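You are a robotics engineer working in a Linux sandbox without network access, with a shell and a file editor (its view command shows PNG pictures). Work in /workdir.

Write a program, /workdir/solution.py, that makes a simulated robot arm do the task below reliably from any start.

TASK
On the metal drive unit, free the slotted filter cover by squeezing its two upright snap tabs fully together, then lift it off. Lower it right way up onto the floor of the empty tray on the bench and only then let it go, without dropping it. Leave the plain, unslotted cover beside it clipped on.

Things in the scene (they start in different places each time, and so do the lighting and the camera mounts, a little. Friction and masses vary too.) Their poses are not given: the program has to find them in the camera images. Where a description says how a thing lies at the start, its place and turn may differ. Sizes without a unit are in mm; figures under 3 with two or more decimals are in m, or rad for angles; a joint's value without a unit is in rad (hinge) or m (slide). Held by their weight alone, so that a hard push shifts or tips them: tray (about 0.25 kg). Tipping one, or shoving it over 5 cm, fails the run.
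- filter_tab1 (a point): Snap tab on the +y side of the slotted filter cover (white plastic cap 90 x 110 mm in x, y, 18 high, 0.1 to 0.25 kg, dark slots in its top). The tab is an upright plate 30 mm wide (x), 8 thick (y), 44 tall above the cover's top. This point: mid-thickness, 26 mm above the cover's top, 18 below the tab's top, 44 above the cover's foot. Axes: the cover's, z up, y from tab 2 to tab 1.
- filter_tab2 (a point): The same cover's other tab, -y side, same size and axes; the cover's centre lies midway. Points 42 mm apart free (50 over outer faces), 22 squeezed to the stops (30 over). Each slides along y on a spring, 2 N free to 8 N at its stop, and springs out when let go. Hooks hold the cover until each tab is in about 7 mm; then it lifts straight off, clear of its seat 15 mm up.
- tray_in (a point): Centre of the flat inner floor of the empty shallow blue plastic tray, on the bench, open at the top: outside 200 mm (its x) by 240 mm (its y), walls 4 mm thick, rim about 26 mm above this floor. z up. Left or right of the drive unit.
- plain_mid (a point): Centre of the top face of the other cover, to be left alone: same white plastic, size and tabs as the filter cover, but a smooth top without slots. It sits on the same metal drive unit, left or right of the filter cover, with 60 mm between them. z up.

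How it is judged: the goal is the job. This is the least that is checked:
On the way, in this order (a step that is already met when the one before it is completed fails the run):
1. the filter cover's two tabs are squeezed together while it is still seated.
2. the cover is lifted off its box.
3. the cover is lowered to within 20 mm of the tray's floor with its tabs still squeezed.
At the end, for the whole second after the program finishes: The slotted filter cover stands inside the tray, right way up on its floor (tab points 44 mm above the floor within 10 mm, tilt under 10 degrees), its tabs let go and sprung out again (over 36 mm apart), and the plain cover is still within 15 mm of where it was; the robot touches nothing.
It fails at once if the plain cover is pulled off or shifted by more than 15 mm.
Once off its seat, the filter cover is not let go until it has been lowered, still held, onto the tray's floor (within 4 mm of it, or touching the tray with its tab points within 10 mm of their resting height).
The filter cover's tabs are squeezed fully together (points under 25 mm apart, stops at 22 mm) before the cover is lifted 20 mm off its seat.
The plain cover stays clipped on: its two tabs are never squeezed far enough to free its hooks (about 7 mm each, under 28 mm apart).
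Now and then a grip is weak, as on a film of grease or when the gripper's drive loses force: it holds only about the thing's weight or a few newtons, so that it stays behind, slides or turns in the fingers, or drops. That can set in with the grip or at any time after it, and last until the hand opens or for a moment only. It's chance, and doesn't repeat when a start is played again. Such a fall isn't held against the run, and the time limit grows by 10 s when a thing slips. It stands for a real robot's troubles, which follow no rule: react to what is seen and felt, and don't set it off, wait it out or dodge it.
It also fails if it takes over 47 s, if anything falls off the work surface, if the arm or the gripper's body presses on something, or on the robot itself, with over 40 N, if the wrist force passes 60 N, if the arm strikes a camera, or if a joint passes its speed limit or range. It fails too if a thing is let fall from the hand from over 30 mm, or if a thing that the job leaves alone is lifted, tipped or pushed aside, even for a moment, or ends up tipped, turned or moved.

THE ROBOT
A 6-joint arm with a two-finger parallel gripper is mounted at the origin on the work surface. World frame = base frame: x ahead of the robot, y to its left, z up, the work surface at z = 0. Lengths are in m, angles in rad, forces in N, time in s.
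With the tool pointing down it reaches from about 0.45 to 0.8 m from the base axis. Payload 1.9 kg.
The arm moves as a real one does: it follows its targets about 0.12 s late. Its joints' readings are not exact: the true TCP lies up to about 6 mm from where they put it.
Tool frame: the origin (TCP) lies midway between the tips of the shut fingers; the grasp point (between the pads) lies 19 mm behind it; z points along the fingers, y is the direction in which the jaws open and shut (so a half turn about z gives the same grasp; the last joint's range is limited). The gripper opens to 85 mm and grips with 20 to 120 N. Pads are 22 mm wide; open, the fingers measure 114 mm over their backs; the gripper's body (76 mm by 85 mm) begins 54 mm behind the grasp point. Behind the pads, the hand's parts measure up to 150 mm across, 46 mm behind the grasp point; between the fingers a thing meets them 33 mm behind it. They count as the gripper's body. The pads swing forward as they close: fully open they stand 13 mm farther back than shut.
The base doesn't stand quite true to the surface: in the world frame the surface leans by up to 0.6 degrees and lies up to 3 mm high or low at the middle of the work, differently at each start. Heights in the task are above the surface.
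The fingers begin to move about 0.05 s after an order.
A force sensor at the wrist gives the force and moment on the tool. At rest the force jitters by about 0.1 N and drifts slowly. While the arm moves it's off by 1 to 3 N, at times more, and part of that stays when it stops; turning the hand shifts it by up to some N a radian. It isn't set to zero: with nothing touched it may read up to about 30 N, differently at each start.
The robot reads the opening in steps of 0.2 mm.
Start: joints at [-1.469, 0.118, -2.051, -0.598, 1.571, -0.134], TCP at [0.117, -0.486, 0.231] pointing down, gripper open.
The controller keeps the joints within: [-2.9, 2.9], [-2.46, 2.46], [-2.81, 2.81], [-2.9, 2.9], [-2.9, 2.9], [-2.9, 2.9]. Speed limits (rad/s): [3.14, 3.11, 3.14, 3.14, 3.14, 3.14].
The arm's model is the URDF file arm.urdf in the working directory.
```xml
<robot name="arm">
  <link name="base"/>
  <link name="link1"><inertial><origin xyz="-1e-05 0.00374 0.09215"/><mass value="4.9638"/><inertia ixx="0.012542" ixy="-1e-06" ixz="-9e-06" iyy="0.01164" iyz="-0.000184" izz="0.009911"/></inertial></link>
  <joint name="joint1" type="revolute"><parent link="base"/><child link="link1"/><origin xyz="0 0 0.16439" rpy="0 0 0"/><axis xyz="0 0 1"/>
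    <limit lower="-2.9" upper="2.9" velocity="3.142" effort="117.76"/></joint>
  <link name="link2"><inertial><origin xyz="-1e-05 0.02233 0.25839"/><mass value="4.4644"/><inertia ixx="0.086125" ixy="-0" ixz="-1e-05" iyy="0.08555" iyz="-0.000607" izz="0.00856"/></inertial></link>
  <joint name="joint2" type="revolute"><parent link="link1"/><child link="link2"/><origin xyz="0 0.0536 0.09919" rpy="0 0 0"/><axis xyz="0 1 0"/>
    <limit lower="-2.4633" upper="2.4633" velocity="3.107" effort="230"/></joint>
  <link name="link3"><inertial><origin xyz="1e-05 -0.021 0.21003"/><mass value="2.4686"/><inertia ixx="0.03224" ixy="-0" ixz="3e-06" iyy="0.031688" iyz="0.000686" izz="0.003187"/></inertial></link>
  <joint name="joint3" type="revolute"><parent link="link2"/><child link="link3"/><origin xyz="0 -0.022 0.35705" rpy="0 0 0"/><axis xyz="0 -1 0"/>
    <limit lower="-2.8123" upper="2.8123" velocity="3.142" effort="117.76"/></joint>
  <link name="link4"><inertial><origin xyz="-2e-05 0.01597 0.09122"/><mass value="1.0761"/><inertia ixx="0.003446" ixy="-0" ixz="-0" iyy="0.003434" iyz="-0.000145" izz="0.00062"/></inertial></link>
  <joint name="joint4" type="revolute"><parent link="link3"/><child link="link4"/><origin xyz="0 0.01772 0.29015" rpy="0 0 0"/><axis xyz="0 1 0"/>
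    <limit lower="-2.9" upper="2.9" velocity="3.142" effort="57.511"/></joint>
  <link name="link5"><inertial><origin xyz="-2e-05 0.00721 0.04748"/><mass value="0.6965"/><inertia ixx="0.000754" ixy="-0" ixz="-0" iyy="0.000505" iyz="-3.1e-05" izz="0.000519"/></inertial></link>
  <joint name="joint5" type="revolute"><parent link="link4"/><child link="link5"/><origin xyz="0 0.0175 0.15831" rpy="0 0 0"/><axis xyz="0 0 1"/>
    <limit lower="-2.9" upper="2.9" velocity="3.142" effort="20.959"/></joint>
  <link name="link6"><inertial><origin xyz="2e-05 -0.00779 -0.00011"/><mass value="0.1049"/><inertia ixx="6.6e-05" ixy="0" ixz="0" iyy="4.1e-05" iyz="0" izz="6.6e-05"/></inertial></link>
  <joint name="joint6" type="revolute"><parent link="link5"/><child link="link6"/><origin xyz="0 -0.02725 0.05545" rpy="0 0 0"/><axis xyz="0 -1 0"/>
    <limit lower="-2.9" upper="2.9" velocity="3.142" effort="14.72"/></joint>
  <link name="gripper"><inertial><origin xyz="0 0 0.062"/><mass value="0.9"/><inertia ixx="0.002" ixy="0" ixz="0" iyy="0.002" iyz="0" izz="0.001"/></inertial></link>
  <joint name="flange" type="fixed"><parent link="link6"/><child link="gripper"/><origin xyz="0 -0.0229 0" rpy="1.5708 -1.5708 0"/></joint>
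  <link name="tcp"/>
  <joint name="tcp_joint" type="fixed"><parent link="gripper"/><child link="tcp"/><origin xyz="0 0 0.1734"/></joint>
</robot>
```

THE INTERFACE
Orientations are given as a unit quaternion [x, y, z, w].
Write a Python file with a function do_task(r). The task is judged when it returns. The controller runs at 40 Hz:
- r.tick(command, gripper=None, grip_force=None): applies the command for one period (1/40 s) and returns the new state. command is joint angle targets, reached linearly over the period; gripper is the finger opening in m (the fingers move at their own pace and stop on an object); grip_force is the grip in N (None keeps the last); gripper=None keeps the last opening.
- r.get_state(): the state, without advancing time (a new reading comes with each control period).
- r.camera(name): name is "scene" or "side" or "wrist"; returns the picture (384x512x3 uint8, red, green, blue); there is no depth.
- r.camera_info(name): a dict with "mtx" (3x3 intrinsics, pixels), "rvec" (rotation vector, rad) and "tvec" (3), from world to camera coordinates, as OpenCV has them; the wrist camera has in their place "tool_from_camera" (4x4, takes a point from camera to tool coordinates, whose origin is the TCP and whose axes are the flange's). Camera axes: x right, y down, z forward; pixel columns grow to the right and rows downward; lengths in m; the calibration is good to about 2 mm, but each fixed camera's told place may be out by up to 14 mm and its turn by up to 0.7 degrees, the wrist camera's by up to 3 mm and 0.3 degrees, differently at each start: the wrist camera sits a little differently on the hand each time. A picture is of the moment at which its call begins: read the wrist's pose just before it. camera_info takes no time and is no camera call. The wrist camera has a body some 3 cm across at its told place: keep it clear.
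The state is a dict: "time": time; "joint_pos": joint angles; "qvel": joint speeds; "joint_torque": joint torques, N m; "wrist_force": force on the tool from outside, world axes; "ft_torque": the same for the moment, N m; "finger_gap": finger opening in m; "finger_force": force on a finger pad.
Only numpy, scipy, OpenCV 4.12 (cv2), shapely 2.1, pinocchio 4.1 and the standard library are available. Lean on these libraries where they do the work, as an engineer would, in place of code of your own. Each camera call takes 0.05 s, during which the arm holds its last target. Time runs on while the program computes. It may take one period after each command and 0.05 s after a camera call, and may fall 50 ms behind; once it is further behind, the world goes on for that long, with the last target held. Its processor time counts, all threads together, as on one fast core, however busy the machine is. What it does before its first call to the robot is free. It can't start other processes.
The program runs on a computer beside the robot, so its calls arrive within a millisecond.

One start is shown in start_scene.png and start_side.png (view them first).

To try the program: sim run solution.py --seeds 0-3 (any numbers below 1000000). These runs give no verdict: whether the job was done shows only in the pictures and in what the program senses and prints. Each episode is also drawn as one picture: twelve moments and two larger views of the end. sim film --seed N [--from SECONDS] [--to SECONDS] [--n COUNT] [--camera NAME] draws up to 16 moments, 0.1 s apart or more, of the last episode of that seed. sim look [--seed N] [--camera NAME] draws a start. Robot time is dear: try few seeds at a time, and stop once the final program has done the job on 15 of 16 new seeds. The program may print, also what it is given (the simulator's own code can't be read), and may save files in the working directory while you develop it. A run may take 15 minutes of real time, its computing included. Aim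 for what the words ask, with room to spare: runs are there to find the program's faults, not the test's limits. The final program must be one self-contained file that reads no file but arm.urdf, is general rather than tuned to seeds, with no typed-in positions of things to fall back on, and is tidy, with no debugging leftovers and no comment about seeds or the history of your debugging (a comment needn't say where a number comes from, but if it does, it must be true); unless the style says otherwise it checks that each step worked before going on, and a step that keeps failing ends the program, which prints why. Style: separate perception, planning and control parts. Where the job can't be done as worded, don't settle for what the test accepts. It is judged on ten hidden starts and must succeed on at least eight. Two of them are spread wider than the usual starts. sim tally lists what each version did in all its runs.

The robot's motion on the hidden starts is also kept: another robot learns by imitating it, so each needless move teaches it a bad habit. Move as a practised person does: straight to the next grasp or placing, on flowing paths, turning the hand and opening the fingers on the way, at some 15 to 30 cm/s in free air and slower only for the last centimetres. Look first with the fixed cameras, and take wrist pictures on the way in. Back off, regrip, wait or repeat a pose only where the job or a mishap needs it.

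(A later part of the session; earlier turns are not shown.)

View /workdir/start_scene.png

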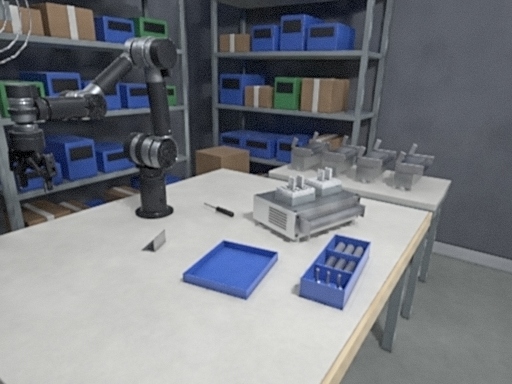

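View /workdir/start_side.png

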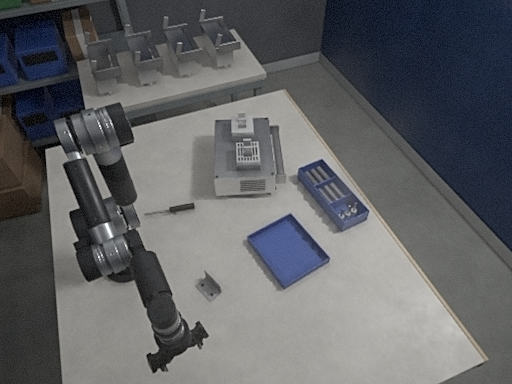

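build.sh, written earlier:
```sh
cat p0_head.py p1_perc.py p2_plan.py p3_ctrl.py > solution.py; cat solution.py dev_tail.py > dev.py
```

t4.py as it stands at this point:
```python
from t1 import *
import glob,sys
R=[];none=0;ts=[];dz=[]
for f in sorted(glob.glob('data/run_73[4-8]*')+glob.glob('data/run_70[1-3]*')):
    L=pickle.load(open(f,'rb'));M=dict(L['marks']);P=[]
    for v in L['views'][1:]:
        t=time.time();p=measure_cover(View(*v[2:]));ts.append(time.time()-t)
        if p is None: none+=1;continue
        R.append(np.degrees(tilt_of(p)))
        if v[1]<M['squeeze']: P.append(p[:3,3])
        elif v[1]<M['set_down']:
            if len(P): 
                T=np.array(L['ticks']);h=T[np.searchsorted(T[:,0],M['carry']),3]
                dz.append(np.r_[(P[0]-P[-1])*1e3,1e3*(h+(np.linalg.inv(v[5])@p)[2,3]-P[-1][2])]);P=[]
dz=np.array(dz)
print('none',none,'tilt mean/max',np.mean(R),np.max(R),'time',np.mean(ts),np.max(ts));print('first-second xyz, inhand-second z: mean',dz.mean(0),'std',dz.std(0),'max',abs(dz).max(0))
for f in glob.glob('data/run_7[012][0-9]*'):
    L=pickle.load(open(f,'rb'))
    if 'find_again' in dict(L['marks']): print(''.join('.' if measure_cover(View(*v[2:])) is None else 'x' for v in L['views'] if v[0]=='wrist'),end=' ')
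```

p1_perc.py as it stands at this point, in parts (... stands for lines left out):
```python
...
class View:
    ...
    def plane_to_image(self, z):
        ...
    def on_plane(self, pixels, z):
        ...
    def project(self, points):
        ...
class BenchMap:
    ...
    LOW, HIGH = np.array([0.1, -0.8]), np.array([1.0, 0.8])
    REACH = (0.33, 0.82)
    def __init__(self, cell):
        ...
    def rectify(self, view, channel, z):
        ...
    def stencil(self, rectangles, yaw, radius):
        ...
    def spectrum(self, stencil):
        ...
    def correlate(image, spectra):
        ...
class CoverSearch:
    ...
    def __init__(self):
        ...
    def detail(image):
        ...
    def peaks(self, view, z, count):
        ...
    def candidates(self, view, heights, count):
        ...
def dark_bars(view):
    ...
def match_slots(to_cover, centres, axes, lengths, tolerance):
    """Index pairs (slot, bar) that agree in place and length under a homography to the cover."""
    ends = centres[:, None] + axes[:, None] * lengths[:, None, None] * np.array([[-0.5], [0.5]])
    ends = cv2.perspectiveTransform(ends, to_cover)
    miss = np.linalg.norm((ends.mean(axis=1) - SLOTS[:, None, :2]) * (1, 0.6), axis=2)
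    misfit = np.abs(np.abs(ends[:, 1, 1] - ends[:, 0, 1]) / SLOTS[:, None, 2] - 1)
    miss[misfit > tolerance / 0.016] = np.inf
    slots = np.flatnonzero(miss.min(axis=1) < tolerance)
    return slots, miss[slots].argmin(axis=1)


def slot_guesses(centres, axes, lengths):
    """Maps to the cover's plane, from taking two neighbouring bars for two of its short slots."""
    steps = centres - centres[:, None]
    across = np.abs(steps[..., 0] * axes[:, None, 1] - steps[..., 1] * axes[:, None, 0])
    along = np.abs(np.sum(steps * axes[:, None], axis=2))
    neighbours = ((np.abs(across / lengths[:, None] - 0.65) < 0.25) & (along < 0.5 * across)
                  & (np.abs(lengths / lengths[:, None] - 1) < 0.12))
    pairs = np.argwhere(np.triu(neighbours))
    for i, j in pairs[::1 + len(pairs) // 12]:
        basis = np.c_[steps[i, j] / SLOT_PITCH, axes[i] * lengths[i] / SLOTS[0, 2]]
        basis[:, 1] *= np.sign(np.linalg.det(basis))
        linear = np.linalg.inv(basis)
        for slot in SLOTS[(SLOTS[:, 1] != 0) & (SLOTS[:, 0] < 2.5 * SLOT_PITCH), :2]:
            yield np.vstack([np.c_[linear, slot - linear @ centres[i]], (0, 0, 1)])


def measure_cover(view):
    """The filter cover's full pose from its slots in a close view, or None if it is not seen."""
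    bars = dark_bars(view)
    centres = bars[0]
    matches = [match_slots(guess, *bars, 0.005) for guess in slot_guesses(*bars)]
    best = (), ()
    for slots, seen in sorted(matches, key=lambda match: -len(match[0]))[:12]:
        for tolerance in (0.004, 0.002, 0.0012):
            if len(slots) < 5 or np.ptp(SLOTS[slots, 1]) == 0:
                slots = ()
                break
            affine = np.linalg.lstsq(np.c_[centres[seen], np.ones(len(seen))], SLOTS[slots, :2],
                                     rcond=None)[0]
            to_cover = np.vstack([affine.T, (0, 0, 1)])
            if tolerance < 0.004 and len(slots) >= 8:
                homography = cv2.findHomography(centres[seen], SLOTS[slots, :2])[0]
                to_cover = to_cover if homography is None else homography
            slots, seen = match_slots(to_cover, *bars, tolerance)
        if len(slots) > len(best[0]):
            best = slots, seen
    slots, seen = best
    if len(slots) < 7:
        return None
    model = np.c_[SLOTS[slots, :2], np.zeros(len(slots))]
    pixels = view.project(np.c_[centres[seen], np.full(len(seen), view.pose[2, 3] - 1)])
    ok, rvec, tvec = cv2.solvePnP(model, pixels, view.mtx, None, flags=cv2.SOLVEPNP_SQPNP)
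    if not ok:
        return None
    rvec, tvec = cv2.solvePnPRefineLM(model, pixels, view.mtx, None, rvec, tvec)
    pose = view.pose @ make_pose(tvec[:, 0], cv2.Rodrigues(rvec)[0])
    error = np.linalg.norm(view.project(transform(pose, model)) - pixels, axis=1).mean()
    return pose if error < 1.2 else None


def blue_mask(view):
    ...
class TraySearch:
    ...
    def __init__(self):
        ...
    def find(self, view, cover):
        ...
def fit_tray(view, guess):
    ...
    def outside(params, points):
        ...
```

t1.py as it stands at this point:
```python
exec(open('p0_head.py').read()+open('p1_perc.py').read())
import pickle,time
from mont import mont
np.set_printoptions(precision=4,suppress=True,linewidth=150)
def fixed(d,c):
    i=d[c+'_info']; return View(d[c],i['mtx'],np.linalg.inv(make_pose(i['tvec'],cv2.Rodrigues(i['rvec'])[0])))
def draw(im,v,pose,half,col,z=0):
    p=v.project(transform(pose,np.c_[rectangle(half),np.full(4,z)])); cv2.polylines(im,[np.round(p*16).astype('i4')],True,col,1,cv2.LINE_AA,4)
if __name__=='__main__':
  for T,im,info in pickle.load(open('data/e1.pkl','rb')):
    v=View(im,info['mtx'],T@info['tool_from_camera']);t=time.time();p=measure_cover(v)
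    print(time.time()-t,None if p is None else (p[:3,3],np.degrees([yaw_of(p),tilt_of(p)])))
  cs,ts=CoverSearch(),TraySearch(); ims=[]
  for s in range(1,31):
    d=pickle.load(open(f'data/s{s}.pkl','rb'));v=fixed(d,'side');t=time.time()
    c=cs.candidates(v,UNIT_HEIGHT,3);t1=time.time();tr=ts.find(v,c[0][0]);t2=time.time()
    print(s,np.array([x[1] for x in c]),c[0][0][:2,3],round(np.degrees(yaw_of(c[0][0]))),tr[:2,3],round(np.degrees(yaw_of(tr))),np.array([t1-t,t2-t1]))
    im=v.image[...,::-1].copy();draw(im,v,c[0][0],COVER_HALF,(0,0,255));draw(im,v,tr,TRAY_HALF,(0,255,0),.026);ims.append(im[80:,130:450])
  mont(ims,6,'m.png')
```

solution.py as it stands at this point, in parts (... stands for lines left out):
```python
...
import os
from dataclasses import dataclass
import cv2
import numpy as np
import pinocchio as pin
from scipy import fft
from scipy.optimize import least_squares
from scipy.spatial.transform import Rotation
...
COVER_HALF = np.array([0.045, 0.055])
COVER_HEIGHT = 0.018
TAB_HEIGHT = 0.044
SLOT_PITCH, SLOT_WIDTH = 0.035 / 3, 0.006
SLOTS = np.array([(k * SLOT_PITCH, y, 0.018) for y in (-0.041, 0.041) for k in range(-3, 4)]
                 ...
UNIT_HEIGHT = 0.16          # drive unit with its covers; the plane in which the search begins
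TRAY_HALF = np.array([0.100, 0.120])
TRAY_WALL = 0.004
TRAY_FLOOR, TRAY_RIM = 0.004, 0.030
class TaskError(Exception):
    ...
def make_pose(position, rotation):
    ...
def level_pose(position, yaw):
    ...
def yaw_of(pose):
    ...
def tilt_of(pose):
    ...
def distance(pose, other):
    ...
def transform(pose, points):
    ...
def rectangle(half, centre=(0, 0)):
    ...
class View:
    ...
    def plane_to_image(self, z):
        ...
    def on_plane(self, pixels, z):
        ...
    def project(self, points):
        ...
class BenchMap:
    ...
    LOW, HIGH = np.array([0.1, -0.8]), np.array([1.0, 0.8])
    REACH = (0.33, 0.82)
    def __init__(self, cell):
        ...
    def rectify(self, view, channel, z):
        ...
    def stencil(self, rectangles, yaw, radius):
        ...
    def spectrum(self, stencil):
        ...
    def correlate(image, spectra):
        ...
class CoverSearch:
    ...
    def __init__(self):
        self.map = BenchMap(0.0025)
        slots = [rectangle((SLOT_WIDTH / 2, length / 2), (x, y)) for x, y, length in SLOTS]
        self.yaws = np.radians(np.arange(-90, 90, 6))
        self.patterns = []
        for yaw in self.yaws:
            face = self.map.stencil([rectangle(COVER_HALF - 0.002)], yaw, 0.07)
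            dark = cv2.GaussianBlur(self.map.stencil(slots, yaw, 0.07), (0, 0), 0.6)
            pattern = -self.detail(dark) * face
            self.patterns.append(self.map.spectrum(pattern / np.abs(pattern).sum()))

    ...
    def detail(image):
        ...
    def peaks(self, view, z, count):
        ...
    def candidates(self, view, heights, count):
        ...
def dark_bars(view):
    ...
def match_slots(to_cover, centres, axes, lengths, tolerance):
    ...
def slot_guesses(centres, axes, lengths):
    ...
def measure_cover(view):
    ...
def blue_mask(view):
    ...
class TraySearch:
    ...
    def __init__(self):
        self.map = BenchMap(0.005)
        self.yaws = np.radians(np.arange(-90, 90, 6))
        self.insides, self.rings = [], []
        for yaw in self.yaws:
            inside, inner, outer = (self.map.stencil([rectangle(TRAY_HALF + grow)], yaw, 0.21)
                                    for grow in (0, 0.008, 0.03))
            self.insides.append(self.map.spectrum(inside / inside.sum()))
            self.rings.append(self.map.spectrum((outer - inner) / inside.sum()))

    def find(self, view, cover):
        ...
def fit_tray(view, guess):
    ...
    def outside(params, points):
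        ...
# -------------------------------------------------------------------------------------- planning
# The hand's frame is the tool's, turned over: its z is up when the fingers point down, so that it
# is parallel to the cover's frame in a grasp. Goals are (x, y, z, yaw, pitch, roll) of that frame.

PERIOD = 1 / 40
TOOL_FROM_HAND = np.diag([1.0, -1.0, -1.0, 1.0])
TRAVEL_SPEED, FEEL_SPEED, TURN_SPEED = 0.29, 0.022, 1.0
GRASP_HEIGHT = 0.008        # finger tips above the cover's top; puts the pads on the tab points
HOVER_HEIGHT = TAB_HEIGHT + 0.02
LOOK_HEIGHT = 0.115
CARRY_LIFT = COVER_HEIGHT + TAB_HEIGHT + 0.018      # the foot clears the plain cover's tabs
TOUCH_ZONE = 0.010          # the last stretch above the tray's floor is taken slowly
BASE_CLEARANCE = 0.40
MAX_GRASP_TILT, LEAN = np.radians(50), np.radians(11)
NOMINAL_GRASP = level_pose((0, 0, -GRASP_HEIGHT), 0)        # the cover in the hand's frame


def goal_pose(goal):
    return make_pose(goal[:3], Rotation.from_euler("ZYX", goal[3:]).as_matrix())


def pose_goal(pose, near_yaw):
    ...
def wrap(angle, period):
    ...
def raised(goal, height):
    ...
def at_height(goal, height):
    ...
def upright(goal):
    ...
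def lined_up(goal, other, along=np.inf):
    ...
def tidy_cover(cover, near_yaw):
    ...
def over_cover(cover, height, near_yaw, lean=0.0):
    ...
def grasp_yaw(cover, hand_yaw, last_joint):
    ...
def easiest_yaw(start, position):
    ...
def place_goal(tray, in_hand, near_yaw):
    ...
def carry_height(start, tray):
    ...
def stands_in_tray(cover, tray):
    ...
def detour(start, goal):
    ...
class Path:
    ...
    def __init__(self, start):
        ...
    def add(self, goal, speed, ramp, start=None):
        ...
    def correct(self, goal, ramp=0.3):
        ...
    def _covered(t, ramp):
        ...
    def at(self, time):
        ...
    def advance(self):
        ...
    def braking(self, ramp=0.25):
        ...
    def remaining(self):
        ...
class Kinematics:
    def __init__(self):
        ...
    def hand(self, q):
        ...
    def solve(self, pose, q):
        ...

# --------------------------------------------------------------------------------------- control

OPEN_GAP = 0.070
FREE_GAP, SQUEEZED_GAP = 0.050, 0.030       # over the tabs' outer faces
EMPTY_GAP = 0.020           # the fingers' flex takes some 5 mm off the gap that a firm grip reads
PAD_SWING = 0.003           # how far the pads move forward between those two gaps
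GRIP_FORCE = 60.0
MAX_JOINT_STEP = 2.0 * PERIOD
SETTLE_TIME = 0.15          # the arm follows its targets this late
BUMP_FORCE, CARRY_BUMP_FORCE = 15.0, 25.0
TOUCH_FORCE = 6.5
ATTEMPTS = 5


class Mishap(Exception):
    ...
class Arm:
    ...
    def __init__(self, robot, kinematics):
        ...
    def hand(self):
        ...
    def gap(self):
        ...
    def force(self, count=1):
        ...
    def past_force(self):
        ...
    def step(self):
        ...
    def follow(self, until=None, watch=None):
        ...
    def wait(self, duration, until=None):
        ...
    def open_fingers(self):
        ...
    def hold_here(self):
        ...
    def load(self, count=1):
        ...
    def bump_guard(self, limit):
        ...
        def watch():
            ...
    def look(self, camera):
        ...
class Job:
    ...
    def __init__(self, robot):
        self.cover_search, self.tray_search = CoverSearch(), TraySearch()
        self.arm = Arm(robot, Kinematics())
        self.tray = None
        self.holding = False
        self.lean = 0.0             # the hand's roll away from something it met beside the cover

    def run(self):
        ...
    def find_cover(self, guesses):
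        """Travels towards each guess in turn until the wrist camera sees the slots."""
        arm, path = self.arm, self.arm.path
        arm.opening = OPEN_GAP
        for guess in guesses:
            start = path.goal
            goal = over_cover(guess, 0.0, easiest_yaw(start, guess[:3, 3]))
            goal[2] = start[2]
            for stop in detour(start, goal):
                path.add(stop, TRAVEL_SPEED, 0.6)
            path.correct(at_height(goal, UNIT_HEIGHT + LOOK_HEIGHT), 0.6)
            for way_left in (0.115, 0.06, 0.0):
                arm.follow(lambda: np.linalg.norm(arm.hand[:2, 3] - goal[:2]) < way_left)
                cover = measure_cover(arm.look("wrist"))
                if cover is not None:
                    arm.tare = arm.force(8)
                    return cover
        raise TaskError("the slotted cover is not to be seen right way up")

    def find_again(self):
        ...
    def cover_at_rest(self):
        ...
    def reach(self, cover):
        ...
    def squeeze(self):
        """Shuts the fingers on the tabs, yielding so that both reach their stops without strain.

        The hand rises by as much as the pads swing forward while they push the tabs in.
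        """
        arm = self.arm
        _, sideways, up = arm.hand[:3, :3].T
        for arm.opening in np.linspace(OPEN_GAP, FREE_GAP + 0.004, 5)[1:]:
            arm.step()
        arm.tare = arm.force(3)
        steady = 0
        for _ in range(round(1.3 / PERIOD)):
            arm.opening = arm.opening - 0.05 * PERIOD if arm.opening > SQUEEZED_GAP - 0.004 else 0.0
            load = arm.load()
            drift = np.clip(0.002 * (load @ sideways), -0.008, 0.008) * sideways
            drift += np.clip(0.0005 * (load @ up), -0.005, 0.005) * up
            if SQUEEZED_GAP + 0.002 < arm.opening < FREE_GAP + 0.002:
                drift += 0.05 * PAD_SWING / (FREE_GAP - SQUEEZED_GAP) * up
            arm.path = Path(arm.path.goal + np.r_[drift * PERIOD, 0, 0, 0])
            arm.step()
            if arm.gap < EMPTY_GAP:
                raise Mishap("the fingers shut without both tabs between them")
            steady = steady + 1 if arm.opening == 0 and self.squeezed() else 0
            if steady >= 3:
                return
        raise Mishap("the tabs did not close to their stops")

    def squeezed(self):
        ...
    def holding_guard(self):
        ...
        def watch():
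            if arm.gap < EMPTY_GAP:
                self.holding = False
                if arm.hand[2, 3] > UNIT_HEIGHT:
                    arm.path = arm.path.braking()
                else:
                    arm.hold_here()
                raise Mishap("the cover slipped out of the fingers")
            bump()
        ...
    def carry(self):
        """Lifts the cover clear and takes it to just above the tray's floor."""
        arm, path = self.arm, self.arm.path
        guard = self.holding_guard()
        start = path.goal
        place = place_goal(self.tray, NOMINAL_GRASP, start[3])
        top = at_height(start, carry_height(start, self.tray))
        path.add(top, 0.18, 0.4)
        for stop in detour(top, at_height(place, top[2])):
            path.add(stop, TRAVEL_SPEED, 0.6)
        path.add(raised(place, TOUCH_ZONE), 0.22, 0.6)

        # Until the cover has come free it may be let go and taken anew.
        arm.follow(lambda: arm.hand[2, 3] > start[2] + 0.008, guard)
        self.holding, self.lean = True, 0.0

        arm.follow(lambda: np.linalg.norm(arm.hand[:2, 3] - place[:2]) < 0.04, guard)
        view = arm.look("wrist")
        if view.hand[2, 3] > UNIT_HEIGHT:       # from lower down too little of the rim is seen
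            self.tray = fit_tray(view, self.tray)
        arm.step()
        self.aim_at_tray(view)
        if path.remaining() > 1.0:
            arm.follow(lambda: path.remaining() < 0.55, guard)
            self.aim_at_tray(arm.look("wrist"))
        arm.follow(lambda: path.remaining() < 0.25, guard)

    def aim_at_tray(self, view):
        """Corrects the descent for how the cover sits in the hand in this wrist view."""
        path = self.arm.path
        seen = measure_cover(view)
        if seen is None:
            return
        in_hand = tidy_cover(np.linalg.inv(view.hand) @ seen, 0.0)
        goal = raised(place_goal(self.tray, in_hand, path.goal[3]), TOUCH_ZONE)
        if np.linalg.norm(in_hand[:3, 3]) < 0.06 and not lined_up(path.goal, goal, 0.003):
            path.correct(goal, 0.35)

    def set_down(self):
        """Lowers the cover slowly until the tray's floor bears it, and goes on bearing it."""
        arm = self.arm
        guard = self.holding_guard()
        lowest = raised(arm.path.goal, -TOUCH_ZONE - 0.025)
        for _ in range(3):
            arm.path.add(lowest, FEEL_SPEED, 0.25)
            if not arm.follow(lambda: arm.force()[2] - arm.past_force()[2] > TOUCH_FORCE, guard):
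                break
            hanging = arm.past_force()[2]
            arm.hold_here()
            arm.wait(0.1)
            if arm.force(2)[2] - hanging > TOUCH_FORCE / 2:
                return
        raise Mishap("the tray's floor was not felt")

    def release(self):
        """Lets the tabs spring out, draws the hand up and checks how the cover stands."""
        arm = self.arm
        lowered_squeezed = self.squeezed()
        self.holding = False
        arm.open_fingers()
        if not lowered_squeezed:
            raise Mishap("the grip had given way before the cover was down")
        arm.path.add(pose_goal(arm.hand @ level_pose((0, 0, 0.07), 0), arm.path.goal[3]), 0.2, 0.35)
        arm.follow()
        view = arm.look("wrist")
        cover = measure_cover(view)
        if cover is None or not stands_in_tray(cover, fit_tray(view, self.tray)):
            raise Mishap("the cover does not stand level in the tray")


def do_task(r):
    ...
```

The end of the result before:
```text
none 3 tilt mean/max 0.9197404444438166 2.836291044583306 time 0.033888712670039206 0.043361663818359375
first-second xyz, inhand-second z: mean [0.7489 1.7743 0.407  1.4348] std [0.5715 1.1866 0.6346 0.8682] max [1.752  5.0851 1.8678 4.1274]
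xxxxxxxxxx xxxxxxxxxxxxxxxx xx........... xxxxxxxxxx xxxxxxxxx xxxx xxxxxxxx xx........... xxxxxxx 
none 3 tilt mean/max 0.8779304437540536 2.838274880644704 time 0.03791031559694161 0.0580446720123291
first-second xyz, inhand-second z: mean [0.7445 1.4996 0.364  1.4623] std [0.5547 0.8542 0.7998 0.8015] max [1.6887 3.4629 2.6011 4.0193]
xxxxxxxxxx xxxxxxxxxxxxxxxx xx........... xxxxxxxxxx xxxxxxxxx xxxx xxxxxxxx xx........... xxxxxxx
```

```bash
cd /workdir; cat > t5.py <<'E'
from t1 import *
ims=[]
for f,i in (('7345657562',1),('7350089777',1),('7350089777',2)):
    v=View(*pickle.load(open(f'data/run_{f}.pkl','rb'))['views'][i][2:])
    c,a,l=dark_bars(v); im=cv2.resize(v.image[...,::-1],None,fx=2,fy=2)
    for ci,ai,li in zip(c,a,l):
        p=v.project(np.c_[[ci-ai*li/2,ci+ai*li/2],np.full(2,v.pose[2,3]-1)])*2
        cv2.line(im,tuple(p[0].astype(int).tolist()),tuple(p[1].astype(int).tolist()),(0,0,255),1)
    print(np.sort(l*.255*1e3).round(1),sorted([len(match_slots(g,c,a,l,.005)[0]) for g in slot_guesses(c,a,l)])[-5:])
    ims.append(im[:500,:700])
mont(ims,3,'m.png')
E
python3 t5.py
```

View /workdir/m.png

```text
[ 5.9  6.1  6.6  7.9  8.  13.7 15.7 17.3 17.3 17.5 17.5 18.  18.4 19.2 45.  45.6] [8, 9, 9, 9, 9]
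[14.9 15.  15.3 15.4 15.9 16.6 23.8 28.5 29.6 34.6 38.  42.7 42.8] [4, 4, 4, 5, 6]
[ 8.5  9.8 15.2 15.2 15.2 15.6 15.6 15.9 17.6 20.5 20.8 24.5 38.7 42.9 43.5 43.6] [5, 5, 6, 8, 8]
```

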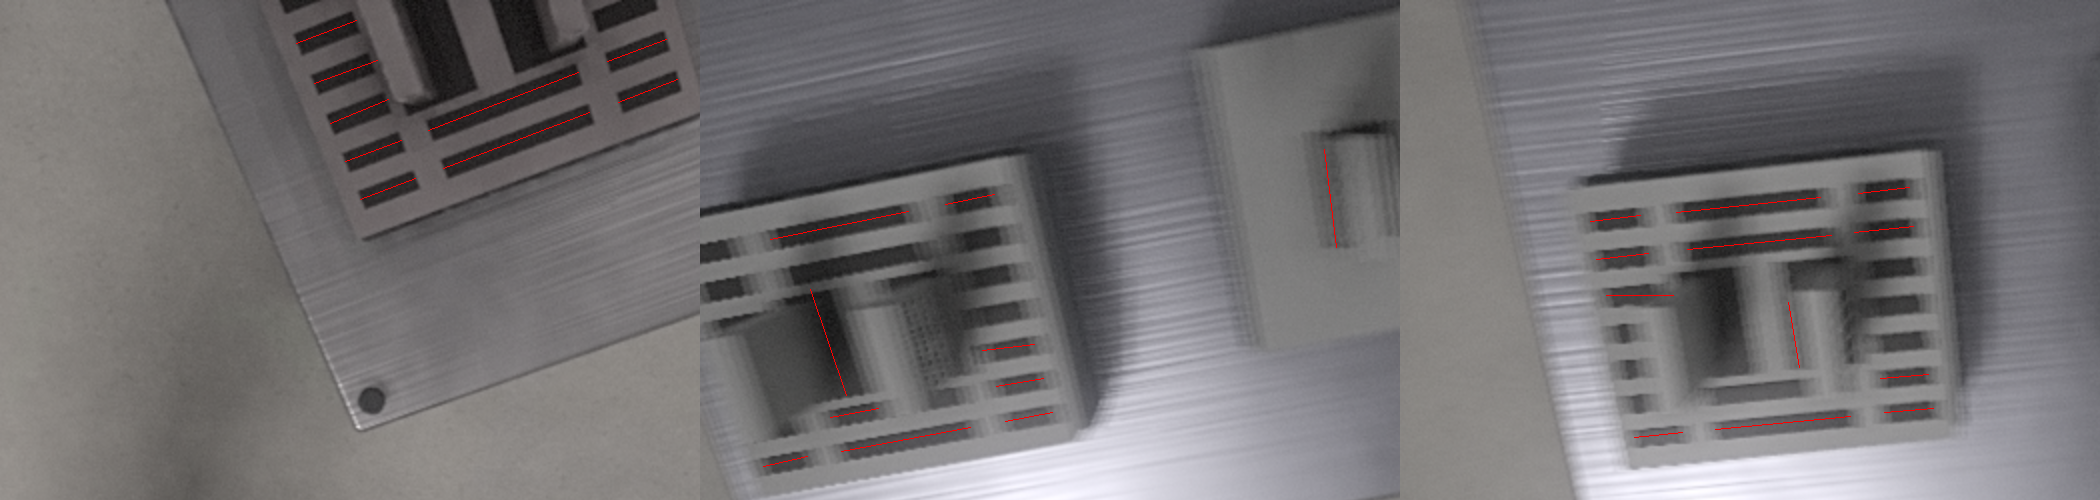

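```bash
cd /workdir; sed -i 's|miss\[misfit > tolerance / 0.016\]|miss[misfit > max(tolerance / 0.016, 0.18)]|; s/len(slots) >= 8:/len(slots) >= 10:/' p1_perc.py; python3 t4.py; python3 t1.py | head -8
cat > t6.py <<'E'
from t1 import *
import glob
# robustness: synthetic blur / dim light on the saved sharp approach views
rng=np.random.default_rng(0)
for name in ('blur12','blur18','dim'):
  E=[];n=0
  for f in sorted(glob.glob('data/run_73[4-8]*')+glob.glob('data/run_70[1-3]*')):
    L=pickle.load(open(f,'rb'))
    for v in L['views'][1:3]:
        p=measure_cover(View(*v[2:]))
        if p is None: continue
        im=v[2]
        if name=='dim': im=np.clip(im*.45+rng.normal(0,3,im.shape),0,255).astype('u1')
        else: im=cv2.blur(im,(int(name[4:])+1,1))
        q=measure_cover(View(im,*v[3:]))
        if q is None: n+=1
        else: E.append(np.r_[abs(q[:3,3]-p[:3,3])*1e3,np.degrees(tilt_of(q))])
  print(); print(name,'none',n,'ok',len(E),'max err',np.max(E,0))
E
python3 t6.py
```

```text
none 0 tilt mean/max 1.1914849550115842 2.860738930804564 time 0.03972202597312557 0.06413125991821289
first-second xyz, inhand-second z: mean [0.6811 2.1242 0.1881 1.2259] std [0.5573 1.4017 0.9198 0.8386] max [1.6516 6.5504 2.6918 3.7752]
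xxx.xxxxxx xxxxxxx..xxxxxxx xx........... xxx.xxxxxx xxxxxxxxx xxxx xxxxxxxx xx........... xxx.xxx 
blur12 none 3 ok 37 max err [0.4909 0.7543 1.9527 3.8469]

blur18 none 20 ok 20 max err [1.9542 1.5084 6.382  7.2082]

dim none 0 ok 40 max err [0.3071 0.5411 1.6151 2.8461]
Traceback (most recent call last):
  File "/workdir/t1.py", line 11, in <module>
    v=View(im,info['mtx'],T@info['tool_from_camera']);t=time.time();p=measure_cover(v)
TypeError: View.__init__() missing 1 required positional argument: 'hand'
```

```bash
cd /workdir; python3 - <<'E'
s=open('p1_perc.py').read()
a=s.index("    misfit = np.abs(np.abs(ends"); b=s.index("def slot_guesses")
s=s[:a]+'''    excess = np.abs(ends[:, 1, 1] - ends[:, 0, 1]) - SLOTS[:, None, 2]
    miss[np.abs(excess) > 0.3 * SLOTS[:, None, 2]] = np.inf
    slots = np.flatnonzero(miss.min(axis=1) < tolerance)
    seen = miss[slots].argmin(axis=1)
    if len(slots) == 0:
        return slots, seen
    # Blur changes all lengths alike; a bar that differs from the rest is partly hidden.
    excess = excess[slots, seen]
    whole = np.abs(excess - np.sort(excess)[len(excess) // 2]) < tolerance
    return slots[whole], seen[whole]


'''+s[b:]
open('p1_perc.py','w').write(s)
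s=open('t1.py').read().replace("T@info['tool_from_camera'])","T@info['tool_from_camera'],T)").replace("cv2.Rodrigues(i['rvec'])[0])))","cv2.Rodrigues(i['rvec'])[0])),None)").replace("c=cs.candidates(v,UNIT_HEIGHT,3)","c=[x[::-1] for x in cs.peaks(v,UNIT_HEIGHT,3)]");open('t1.py','w').write(s)
E
python3 t4.py; python3 t6.py; python3 t1.py | cut -c1-100
```

```text
none 1 tilt mean/max 0.8328687498990922 2.5657018152387594 time 0.038029899874937184 0.05643033981323242
first-second xyz, inhand-second z: mean [0.7548 1.8841 0.4717 1.5212] std [0.5585 1.1148 0.8081 0.8212] max [1.7369 4.6333 2.6873 4.1926]
xxxxxxxxxx xxxxxxxxxxxxxxxx xx........... xxxxxxxxxx xxxxxxxxx xxxx xxxxxxxx xx........... xxxxxxx 
blur12 none 1 ok 38 max err [0.3709 0.5795 1.7897 4.2537]

blur18 none 23 ok 16 max err [0.3581 0.4928 2.2098 3.2675]

dim none 0 ok 39 max err [0.0952 0.1651 0.6991 2.5344]
0.06197023391723633 (array([ 0.4883, -0.4285,  0.1594]), array([7.2906, 0.6608]))
0.06828618049621582 (array([ 0.4876, -0.4285,  0.16  ]), array([7.4194, 0.7866]))
0.05704021453857422 (array([ 0.4879, -0.4288,  0.1611]), array([7.1386, 1.5767]))
0.03837251663208008 (array([ 0.4883, -0.4288,  0.1611]), array([7.398 , 0.6425]))
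0.04088473320007324 (array([ 0.4877, -0.4281,  0.1608]), array([7.4  , 0.882]))
0.03891134262084961 (array([ 0.4878, -0.4293,  0.1608]), array([7.3779, 0.7295]))
0.03732013702392578 (array([ 0.487 , -0.4287,  0.1609]), array([7.5951, 0.6247]))
0.007993459701538086 None
1 [0.6563 0.3233 0.3071] [0.53  0.245] -6 [ 0.6316 -0.1807] -13 [0.2076 0.0511]
2 [0.7463 0.3179 0.2972] [ 0.49  -0.435] 6 [0.602  0.2779] -3 [0.103  0.0481]
3 [0.5696 0.3613 0.3282] [0.5825 0.125 ] -6 [ 0.4635 -0.2576] -5 [0.1046 0.0469]
4 [0.7308 0.3778 0.3423] [ 0.495 -0.08 ] -12 [0.4912 0.1788] -9 [0.0696 0.0476]
5 [0.6622 0.4414 0.3656] [ 0.505 -0.235] 12 [0.5379 0.2553] -8 [0.0676 0.0465]
6 [0.8485 0.409  0.3338] [0.525  0.0875] -6 [ 0.5822 -0.316 ] -8 [0.067  0.0475]
7 [0.6253 0.3512 0.311 ] [ 0.48   -0.0325] 6 [0.4362 0.2145] 7 [0.0717 0.0485]
8 [0.5448 0.3391 0.3251] [ 0.3975 -0.3325] -6 [0.5652 0.3111] 9 [0.0695 0.0498]
9 [0.4997 0.2988 0.2943] [0.575  0.3725] 30 [ 0.4492 -0.2834] -6 [0.0674 0.0492]
10 [0.9009 0.3851 0.3802] [0.52   0.1825] -12 [ 0.5544 -0.1517] 6 [0.068  0.0467]
11 [0.4861 0.3906 0.3204] [ 0.4675 -0.235 ] 0 [0.3953 0.2998] -8 [0.0692 0.0485]
12 [0.8413 0.3368 0.2996] [0.41   0.2625] -12 [ 0.3771 -0.2695] -8 [0.069  0.0515]
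13 [0.8313 0.4108 0.3732] [ 0.52   -0.1275] 6 [0.4867 0.1564] -17 [0.0716 0.0511]
14 [0.6509 0.3773 0.3405] [ 0.6   -0.085] 0 [0.5744 0.1596] 6 [0.0682 0.051 ]
15 [0.5826 0.3594 0.3589] [ 0.47 -0.29] -18 [0.5207 0.1154] 8 [0.0706 0.0486]
16 [0.7033 0.4055 0.3548] [0.5325 0.1475] 6 [ 0.4375 -0.3683] -4 [0.0695 0.0477]
17 [0.6761 0.3307 0.3178] [0.585  0.3225] -18 [ 0.4302 -0.2142] 1 [0.0683 0.0532]
18 [0.8532 0.3285 0.3079] [ 0.45  -0.235] -24 [0.5601 0.3244] 1 [0.0721 0.0765]
19 [0.7505 0.4542 0.3598] [ 0.5  -0.25] 12 [0.4266 0.2886] 11 [0.0825 0.0484]
20 [0.6127 0.3411 0.3074] [ 0.57 -0.3 ] -6 [0.6022 0.2558] 1 [0.0709 0.0471]
21 [0.7508 0.3862 0.3578] [0.445  0.4175] 12 [ 0.5341 -0.2537] -8 [0.0701 0.051 ]
22 [0.6789 0.3378 0.3107] [ 0.4975 -0.2275] -12 [0.6147 0.2906] 8 [0.0718 0.0454]
23 [0.5354 0.3611 0.3182] [ 0.46   -0.0725] -12 [0.5739 0.1683] -9 [0.0695 0.0481]
24 [0.5746 0.3623 0.3523] [0.55   0.1525] -6 [ 0.4158 -0.0959] -6 [0.0701 0.0451]
25 [0.7531 0.3906 0.3362] [0.355  0.3275] 18 [ 0.4851 -0.3444] 5 [0.0696 0.0462]
26 [0.8384 0.3583 0.3387] [0.59   0.0975] -12 [ 0.4681 -0.1961] -8 [0.0702 0.0484]
27 [0.8204 0.4432 0.3868] [ 0.465  -0.1625] -12 [0.5127 0.1427] -8 [0.0669 0.0482]
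28 [0.5986 0.3581 0.3185] [0.45 0.43] 18 [ 0.5763 -0.1973] 10 [0.0686 0.048 ]
29 [0.6601 0.3764 0.359 ] [0.55   0.0975] 6 [ 0.3604 -0.1904] 2 [0.0687 0.0496]
30 [0.6875 0.3075 0.2816] [0.5625 0.4175] 12 [ 0.4526 -0.0884] -9 [0.0675 0.047 ]
```

```bash
cd /workdir; python3 - <<'E'
s=open('p3_ctrl.py').read()
a=s.index("        path = self.arm.path\n        seen ="); b=s.index("    def set_down")
s=s[:a]+'''        path = self.arm.path
        seen = measure_cover(view)
        if seen is not None and distance(seen, view.hand) < HOVER_HEIGHT:
            self.in_hand = tidy_cover(np.linalg.inv(view.hand) @ seen, 0.0)
        goal = raised(place_goal(self.tray, self.in_hand, path.goal[3]), TOUCH_ZONE)
        if not lined_up(path.goal, goal, 0.003):
            path.correct(goal, 0.35)

'''+s[b:]
s=s.replace("place_goal(self.tray, NOMINAL_GRASP, start[3])","place_goal(self.tray, self.in_hand, start[3])")
s=s.replace("            if steady >= 3:\n","            if steady >= 3:\n                self.in_hand = level_pose((0, 0, -GRASP_HEIGHT), 0)\n")
s=s.replace("        self.holding = False\n        self.lean","        self.in_hand = None         # the cover's pose in the hand's frame\n        self.holding = False        # the cover is off its support and must not be let go\n        self.lean")
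s=s.replace("(0.115, 0.06, 0.0)","(0.115, 0.06, 0.02, 0.0)")
s=s.replace('''        for arm.opening in np.linspace(OPEN_GAP, FREE_GAP + 0.004, 5)[1:]:
            arm.step()''','''        for opening in np.linspace(OPEN_GAP, FREE_GAP + 0.004, 5)[1:]:
            arm.opening = opening
            arm.step()''')
s=s.replace("            arm.opening = arm.opening - 0.05 * PERIOD if arm.opening > SQUEEZED_GAP - 0.004 else 0.0","            closing = arm.opening > SQUEEZED_GAP - 0.004\n            arm.opening = arm.opening - SQUEEZE_SPEED * PERIOD if closing else 0.0").replace("drift += 0.05 * PAD","drift += SQUEEZE_SPEED * PAD")
s=s.replace("GRIP_FORCE = 60.0\n","GRIP_FORCE, SQUEEZE_SPEED = 60.0, 0.05\n")
s=s.replace("        arm.path.add(pose_goal(arm.hand @ level_pose((0, 0, 0.07), 0), arm.path.goal[3]), 0.2, 0.35)","        clear = arm.hand @ level_pose((0, 0, HOVER_HEIGHT), 0)\n        arm.path.add(pose_goal(clear, arm.path.goal[3]), 0.2, 0.35)")
open('p3_ctrl.py','w').write(s)
s=open('p2_plan.py').read()
s=s.replace("NOMINAL_GRASP = level_pose((0, 0, -GRASP_HEIGHT), 0)        # the cover in the hand's frame\n","").replace("GRASP_HEIGHT = 0.008","GRASP_HEIGHT = 0.009")
open('p2_plan.py','w').write(s)
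s=open('p1_perc.py').read().replace("np.arange(-90, 90, 6))\n        self.patterns","np.arange(-90, 90, 4))\n        self.patterns");open('p1_perc.py','w').write(s)
E
sh build.sh; awk 'length>100' solution.py; sed -n '/^class Job/,$p' solution.py; python3 t1.py | tail -30 | cut -d']' -f1 | tr '\n' ';'
python3 - <<'E'
import pickle,numpy as np,cv2
im=np.full((900,1400,3),255,'u1')
for k,f in enumerate(('7345135500','7377245550','7366138547')):
    T=np.array(pickle.load(open(f'/workdir/data/run_{f}.pkl','rb'))['ticks']);v=np.linalg.norm(np.diff(T[:,1:4],axis=0),axis=1)/np.diff(T[:,0]);y=290+300*k
    for l in (0,.15,.3): cv2.line(im,(0,int(y-l*700)),(1400,int(y-l*700)),(200,200,200))
    cv2.polylines(im,[np.c_[T[1:,0]*110,y-v*700].astype('i4')],False,(0,0,200),2);cv2.polylines(im,[np.c_[T[:,0]*110,y-T[:,3]*700].astype('i4')],False,(200,0,0),1)
cv2.imwrite('/workdir/m.png',im)
E
```

View /workdir/m.png

```text
    """The hand's height for the carry: over the drive unit, or from the tray's side over its rim."""
        return np.clip(q, self.model.lowerPositionLimit + 0.02, self.model.upperPositionLimit - 0.02)
class Job:
    """The steps of the task, each checked before the next."""

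    def __init__(self, robot):
        self.cover_search, self.tray_search = CoverSearch(), TraySearch()
        self.arm = Arm(robot, Kinematics())
        self.tray = None
        self.in_hand = None         # the cover's pose in the hand's frame
        self.holding = False        # the cover is off its support and must not be let go
        self.lean = 0.0             # the hand's roll away from something it met beside the cover

    def run(self):
        view = self.arm.look("side")
        guesses = self.cover_search.candidates(view, [UNIT_HEIGHT], 3)
        self.tray = self.tray_search.find(view, guesses[0])
        cover = self.find_cover(guesses)
        for attempt in range(ATTEMPTS):
            try:
                if not self.holding:
                    self.reach(self.find_again() if attempt else cover)
                    self.squeeze()
                self.carry()
                self.set_down()
                self.release()
                return
            except Mishap as mishap:
                print(f"{self.arm.state['time']:.1f} s: {mishap}")
        raise TaskError(f"still not done after {ATTEMPTS} attempts")

    def find_cover(self, guesses):
        """Travels towards each guess in turn until the wrist camera sees the slots."""
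        arm, path = self.arm, self.arm.path
        arm.opening = OPEN_GAP
        for guess in guesses:
            start = path.goal
            goal = over_cover(guess, 0.0, easiest_yaw(start, guess[:3, 3]))
            goal[2] = start[2]
            for stop in detour(start, goal):
                path.add(stop, TRAVEL_SPEED, 0.6)
            path.correct(at_height(goal, UNIT_HEIGHT + LOOK_HEIGHT), 0.6)
            for way_left in (0.115, 0.06, 0.02, 0.0):
                arm.follow(lambda: np.linalg.norm(arm.hand[:2, 3] - goal[:2]) < way_left)
                cover = measure_cover(arm.look("wrist"))
                if cover is not None:
                    arm.tare = arm.force(8)
                    return cover
        raise TaskError("the slotted cover is not to be seen right way up")

    def find_again(self):
        """After a mishap: looks for the cover from here, then from higher up, then from afar."""
        arm, path = self.arm, self.arm.path
        above_tabs = TRAY_FLOOR + COVER_HEIGHT + HOVER_HEIGHT
        if arm.gap < EMPTY_GAP and path.goal[2] < above_tabs:
            path.add(at_height(path.goal, above_tabs), 0.2, 0.3)
            arm.follow()
        arm.open_fingers()
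        arm.follow()
        cover = self.cover_at_rest()
        if cover is None:
            path.add(at_height(path.goal, UNIT_HEIGHT + 1.5 * LOOK_HEIGHT), 0.25, 0.4)
            path.add(upright(path.goal), 0.25, 0.4)
            arm.follow(watch=arm.bump_guard(BUMP_FORCE))
            cover = self.cover_at_rest()
        if cover is None:
            heights = [COVER_HEIGHT, UNIT_HEIGHT - COVER_HEIGHT]
            cover = self.find_cover(self.cover_search.candidates(arm.look("side"), heights, 2))
        return cover

    def cover_at_rest(self):
        """The cover's pose once two wrist pictures agree on it, or None if it is not in sight."""
        before = measure_cover(self.arm.look("wrist"))
        for _ in range(8):
            self.arm.wait(0.1)
            cover = measure_cover(self.arm.look("wrist"))
            if cover is None or before is not None and distance(cover, before) < 0.002:
                break
            before = cover
        return cover

    def reach(self, cover):
        """Brings the open fingers down round the tabs, with a closer look on the way."""
        arm, path = self.arm, self.arm.path
        if tilt_of(cover) > MAX_GRASP_TILT:
            raise TaskError("the cover lies too steeply to be taken by its tabs")
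        guard = arm.bump_guard(BUMP_FORCE)
        yaw = grasp_yaw(cover, path.goal[3], arm.q[5])
        hover, grasp = (over_cover(cover, height, yaw, self.lean)
                        for height in (HOVER_HEIGHT, GRASP_HEIGHT))
        if path.goal[2] > hover[2]:
            path.correct(at_height(hover, path.goal[2]), 0.35)
            path.add(hover, 0.2, 0.35)
        elif not lined_up(path.goal, grasp):
            path.add(at_height(path.goal, hover[2]), 0.15, 0.3)
            path.add(hover, 0.15, 0.3)
        # A cover that has fallen may lie so near the drive unit that the hand's side touches it.
        cramped = cover[2, 3] < UNIT_HEIGHT / 2 and not stands_in_tray(cover, self.tray)
        look_time = path.end - 0.2
        path.add(grasp, FEEL_SPEED if cramped else 0.12, 0.35)
        if look_time > path.time + 0.3:
            arm.follow(lambda: path.time > look_time, guard)
            closer = measure_cover(arm.look("wrist"))
            if closer is not None:
                if distance(closer, cover) > 0.015:
                    arm.path = path.braking()
                    raise Mishap("the cover is not where it was first seen")
                path.correct(over_cover(closer, GRASP_HEIGHT, yaw, self.lean), 0.2)
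        try:
            arm.follow(watch=guard)
        except Mishap:
            if cramped:
                self.lean = -LEAN * np.sign(arm.load() @ arm.hand[:3, 1])
            raise

    def squeeze(self):
        """Shuts the fingers on the tabs, yielding so that both reach their stops without strain.

        The hand rises by as much as the pads swing forward while they push the tabs in.
        """
        arm = self.arm
        _, sideways, up = arm.hand[:3, :3].T
        for opening in np.linspace(OPEN_GAP, FREE_GAP + 0.004, 5)[1:]:
            arm.opening = opening
            arm.step()
        arm.tare = arm.force(3)
        steady = 0
        for _ in range(round(1.3 / PERIOD)):
            closing = arm.opening > SQUEEZED_GAP - 0.004
            arm.opening = arm.opening - SQUEEZE_SPEED * PERIOD if closing else 0.0
            load = arm.load()
            drift = np.clip(0.002 * (load @ sideways), -0.008, 0.008) * sideways
            drift += np.clip(0.0005 * (load @ up), -0.005, 0.005) * up
            if SQUEEZED_GAP + 0.002 < arm.opening < FREE_GAP + 0.002:
                drift += SQUEEZE_SPEED * PAD_SWING / (FREE_GAP - SQUEEZED_GAP) * up
            arm.path = Path(arm.path.goal + np.r_[drift * PERIOD, 0, 0, 0])
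            arm.step()
            if arm.gap < EMPTY_GAP:
                raise Mishap("the fingers shut without both tabs between them")
            steady = steady + 1 if arm.opening == 0 and self.squeezed() else 0
            if steady >= 3:
                self.in_hand = level_pose((0, 0, -GRASP_HEIGHT), 0)
                return
        raise Mishap("the tabs did not close to their stops")

    def squeezed(self):
        return EMPTY_GAP < self.arm.gap < SQUEEZED_GAP + 0.001

    def holding_guard(self):
        """A watch for the cover's loss and for its running into something."""
        arm = self.arm
        bump = arm.bump_guard(CARRY_BUMP_FORCE)

        def watch():
            if arm.gap < EMPTY_GAP:
                self.holding = False
                if arm.hand[2, 3] > UNIT_HEIGHT:
                    arm.path = arm.path.braking()
                else:
                    arm.hold_here()
                raise Mishap("the cover slipped out of the fingers")
            bump()
        return watch

    def carry(self):
        """Lifts the cover clear and takes it to just above the tray's floor."""
        arm, path = self.arm, self.arm.path
        guard = self.holding_guard()
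        start = path.goal
        place = place_goal(self.tray, self.in_hand, start[3])
        top = at_height(start, carry_height(start, self.tray))
        path.add(top, 0.18, 0.4)
        for stop in detour(top, at_height(place, top[2])):
            path.add(stop, TRAVEL_SPEED, 0.6)
        path.add(raised(place, TOUCH_ZONE), 0.22, 0.6)

        # Until the cover has come free it may be let go and taken anew.
        arm.follow(lambda: arm.hand[2, 3] > start[2] + 0.008, guard)
        self.holding, self.lean = True, 0.0

        arm.follow(lambda: np.linalg.norm(arm.hand[:2, 3] - place[:2]) < 0.04, guard)
        view = arm.look("wrist")
        if view.hand[2, 3] > UNIT_HEIGHT:       # from lower down too little of the rim is seen
            self.tray = fit_tray(view, self.tray)
        arm.step()
        self.aim_at_tray(view)
        if path.remaining() > 1.0:
            arm.follow(lambda: path.remaining() < 0.55, guard)
            self.aim_at_tray(arm.look("wrist"))
        arm.follow(lambda: path.remaining() < 0.25, guard)

    def aim_at_tray(self, view):
        """Corrects the descent for how the cover sits in the hand in this wrist view."""
        path = self.arm.path
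        seen = measure_cover(view)
        if seen is not None and distance(seen, view.hand) < HOVER_HEIGHT:
            self.in_hand = tidy_cover(np.linalg.inv(view.hand) @ seen, 0.0)
        goal = raised(place_goal(self.tray, self.in_hand, path.goal[3]), TOUCH_ZONE)
        if not lined_up(path.goal, goal, 0.003):
            path.correct(goal, 0.35)

    def set_down(self):
        """Lowers the cover slowly until the tray's floor bears it, and goes on bearing it."""
        arm = self.arm
        guard = self.holding_guard()
        lowest = raised(arm.path.goal, -TOUCH_ZONE - 0.025)
        for _ in range(3):
            arm.path.add(lowest, FEEL_SPEED, 0.25)
            if not arm.follow(lambda: arm.force()[2] - arm.past_force()[2] > TOUCH_FORCE, guard):
                break
            hanging = arm.past_force()[2]
            arm.hold_here()
            arm.wait(0.1)
            if arm.force(2)[2] - hanging > TOUCH_FORCE / 2:
                return
        raise Mishap("the tray's floor was not felt")

    def release(self):
        """Lets the tabs spring out, draws the hand up and checks how the cover stands."""
        arm = self.arm
        lowered_squeezed = self.squeezed()
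        self.holding = False
        arm.open_fingers()
        if not lowered_squeezed:
            raise Mishap("the grip had given way before the cover was down")
        clear = arm.hand @ level_pose((0, 0, HOVER_HEIGHT), 0)
        arm.path.add(pose_goal(clear, arm.path.goal[3]), 0.2, 0.35)
        arm.follow()
        view = arm.look("wrist")
        cover = measure_cover(view)
        if cover is None or not stands_in_tray(cover, fit_tray(view, self.tray)):
            raise Mishap("the cover does not stand level in the tray")


def do_task(r):
    try:
        Job(r).run()
        print("done: the filter cover stands in the tray")
    except TaskError as error:
        print(f"stopped: {error}")
1 [0.6563 0.3272 0.3188;2 [0.7463 0.3195 0.3001;3 [0.7965 0.4495 0.3589;4 [0.834  0.4023 0.387 ;5 [0.7105 0.4616 0.3922;6 [0.8485 0.409  0.3799;7 [0.7128 0.3826 0.3512;8 [0.7581 0.3526 0.3523;9 [0.4997 0.314  0.2988;10 [0.7931 0.3715 0.3264;11 [0.65   0.3632 0.3397;12 [0.8134 0.344  0.3368;13 [0.8313 0.4082 0.3732;14 [0.7539 0.3841 0.3773;15 [0.7176 0.3887 0.3819;16 [0.7033 0.4055 0.3655;17 [0.811  0.3307 0.3307;18 [0.7836 0.3321 0.3237;19 [0.815  0.4769 0.3393;20 [0.6127 0.3411 0.311 ;21 [0.6603 0.4151 0.3578;22 [0.8526 0.3543 0.3378;23 [0.6635 0.3344 0.3292;24 [0.7482 0.3624 0.3623;25 [0.7531 0.3906 0.334 ;26 [0.7554 0.3583 0.3276;27 [0.7208 0.4049 0.3613;28 [0.5986 0.3581 0.3185;29 [0.6601 0.3802 0.3764;30 [0.7051 0.3557 0.3047;
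```

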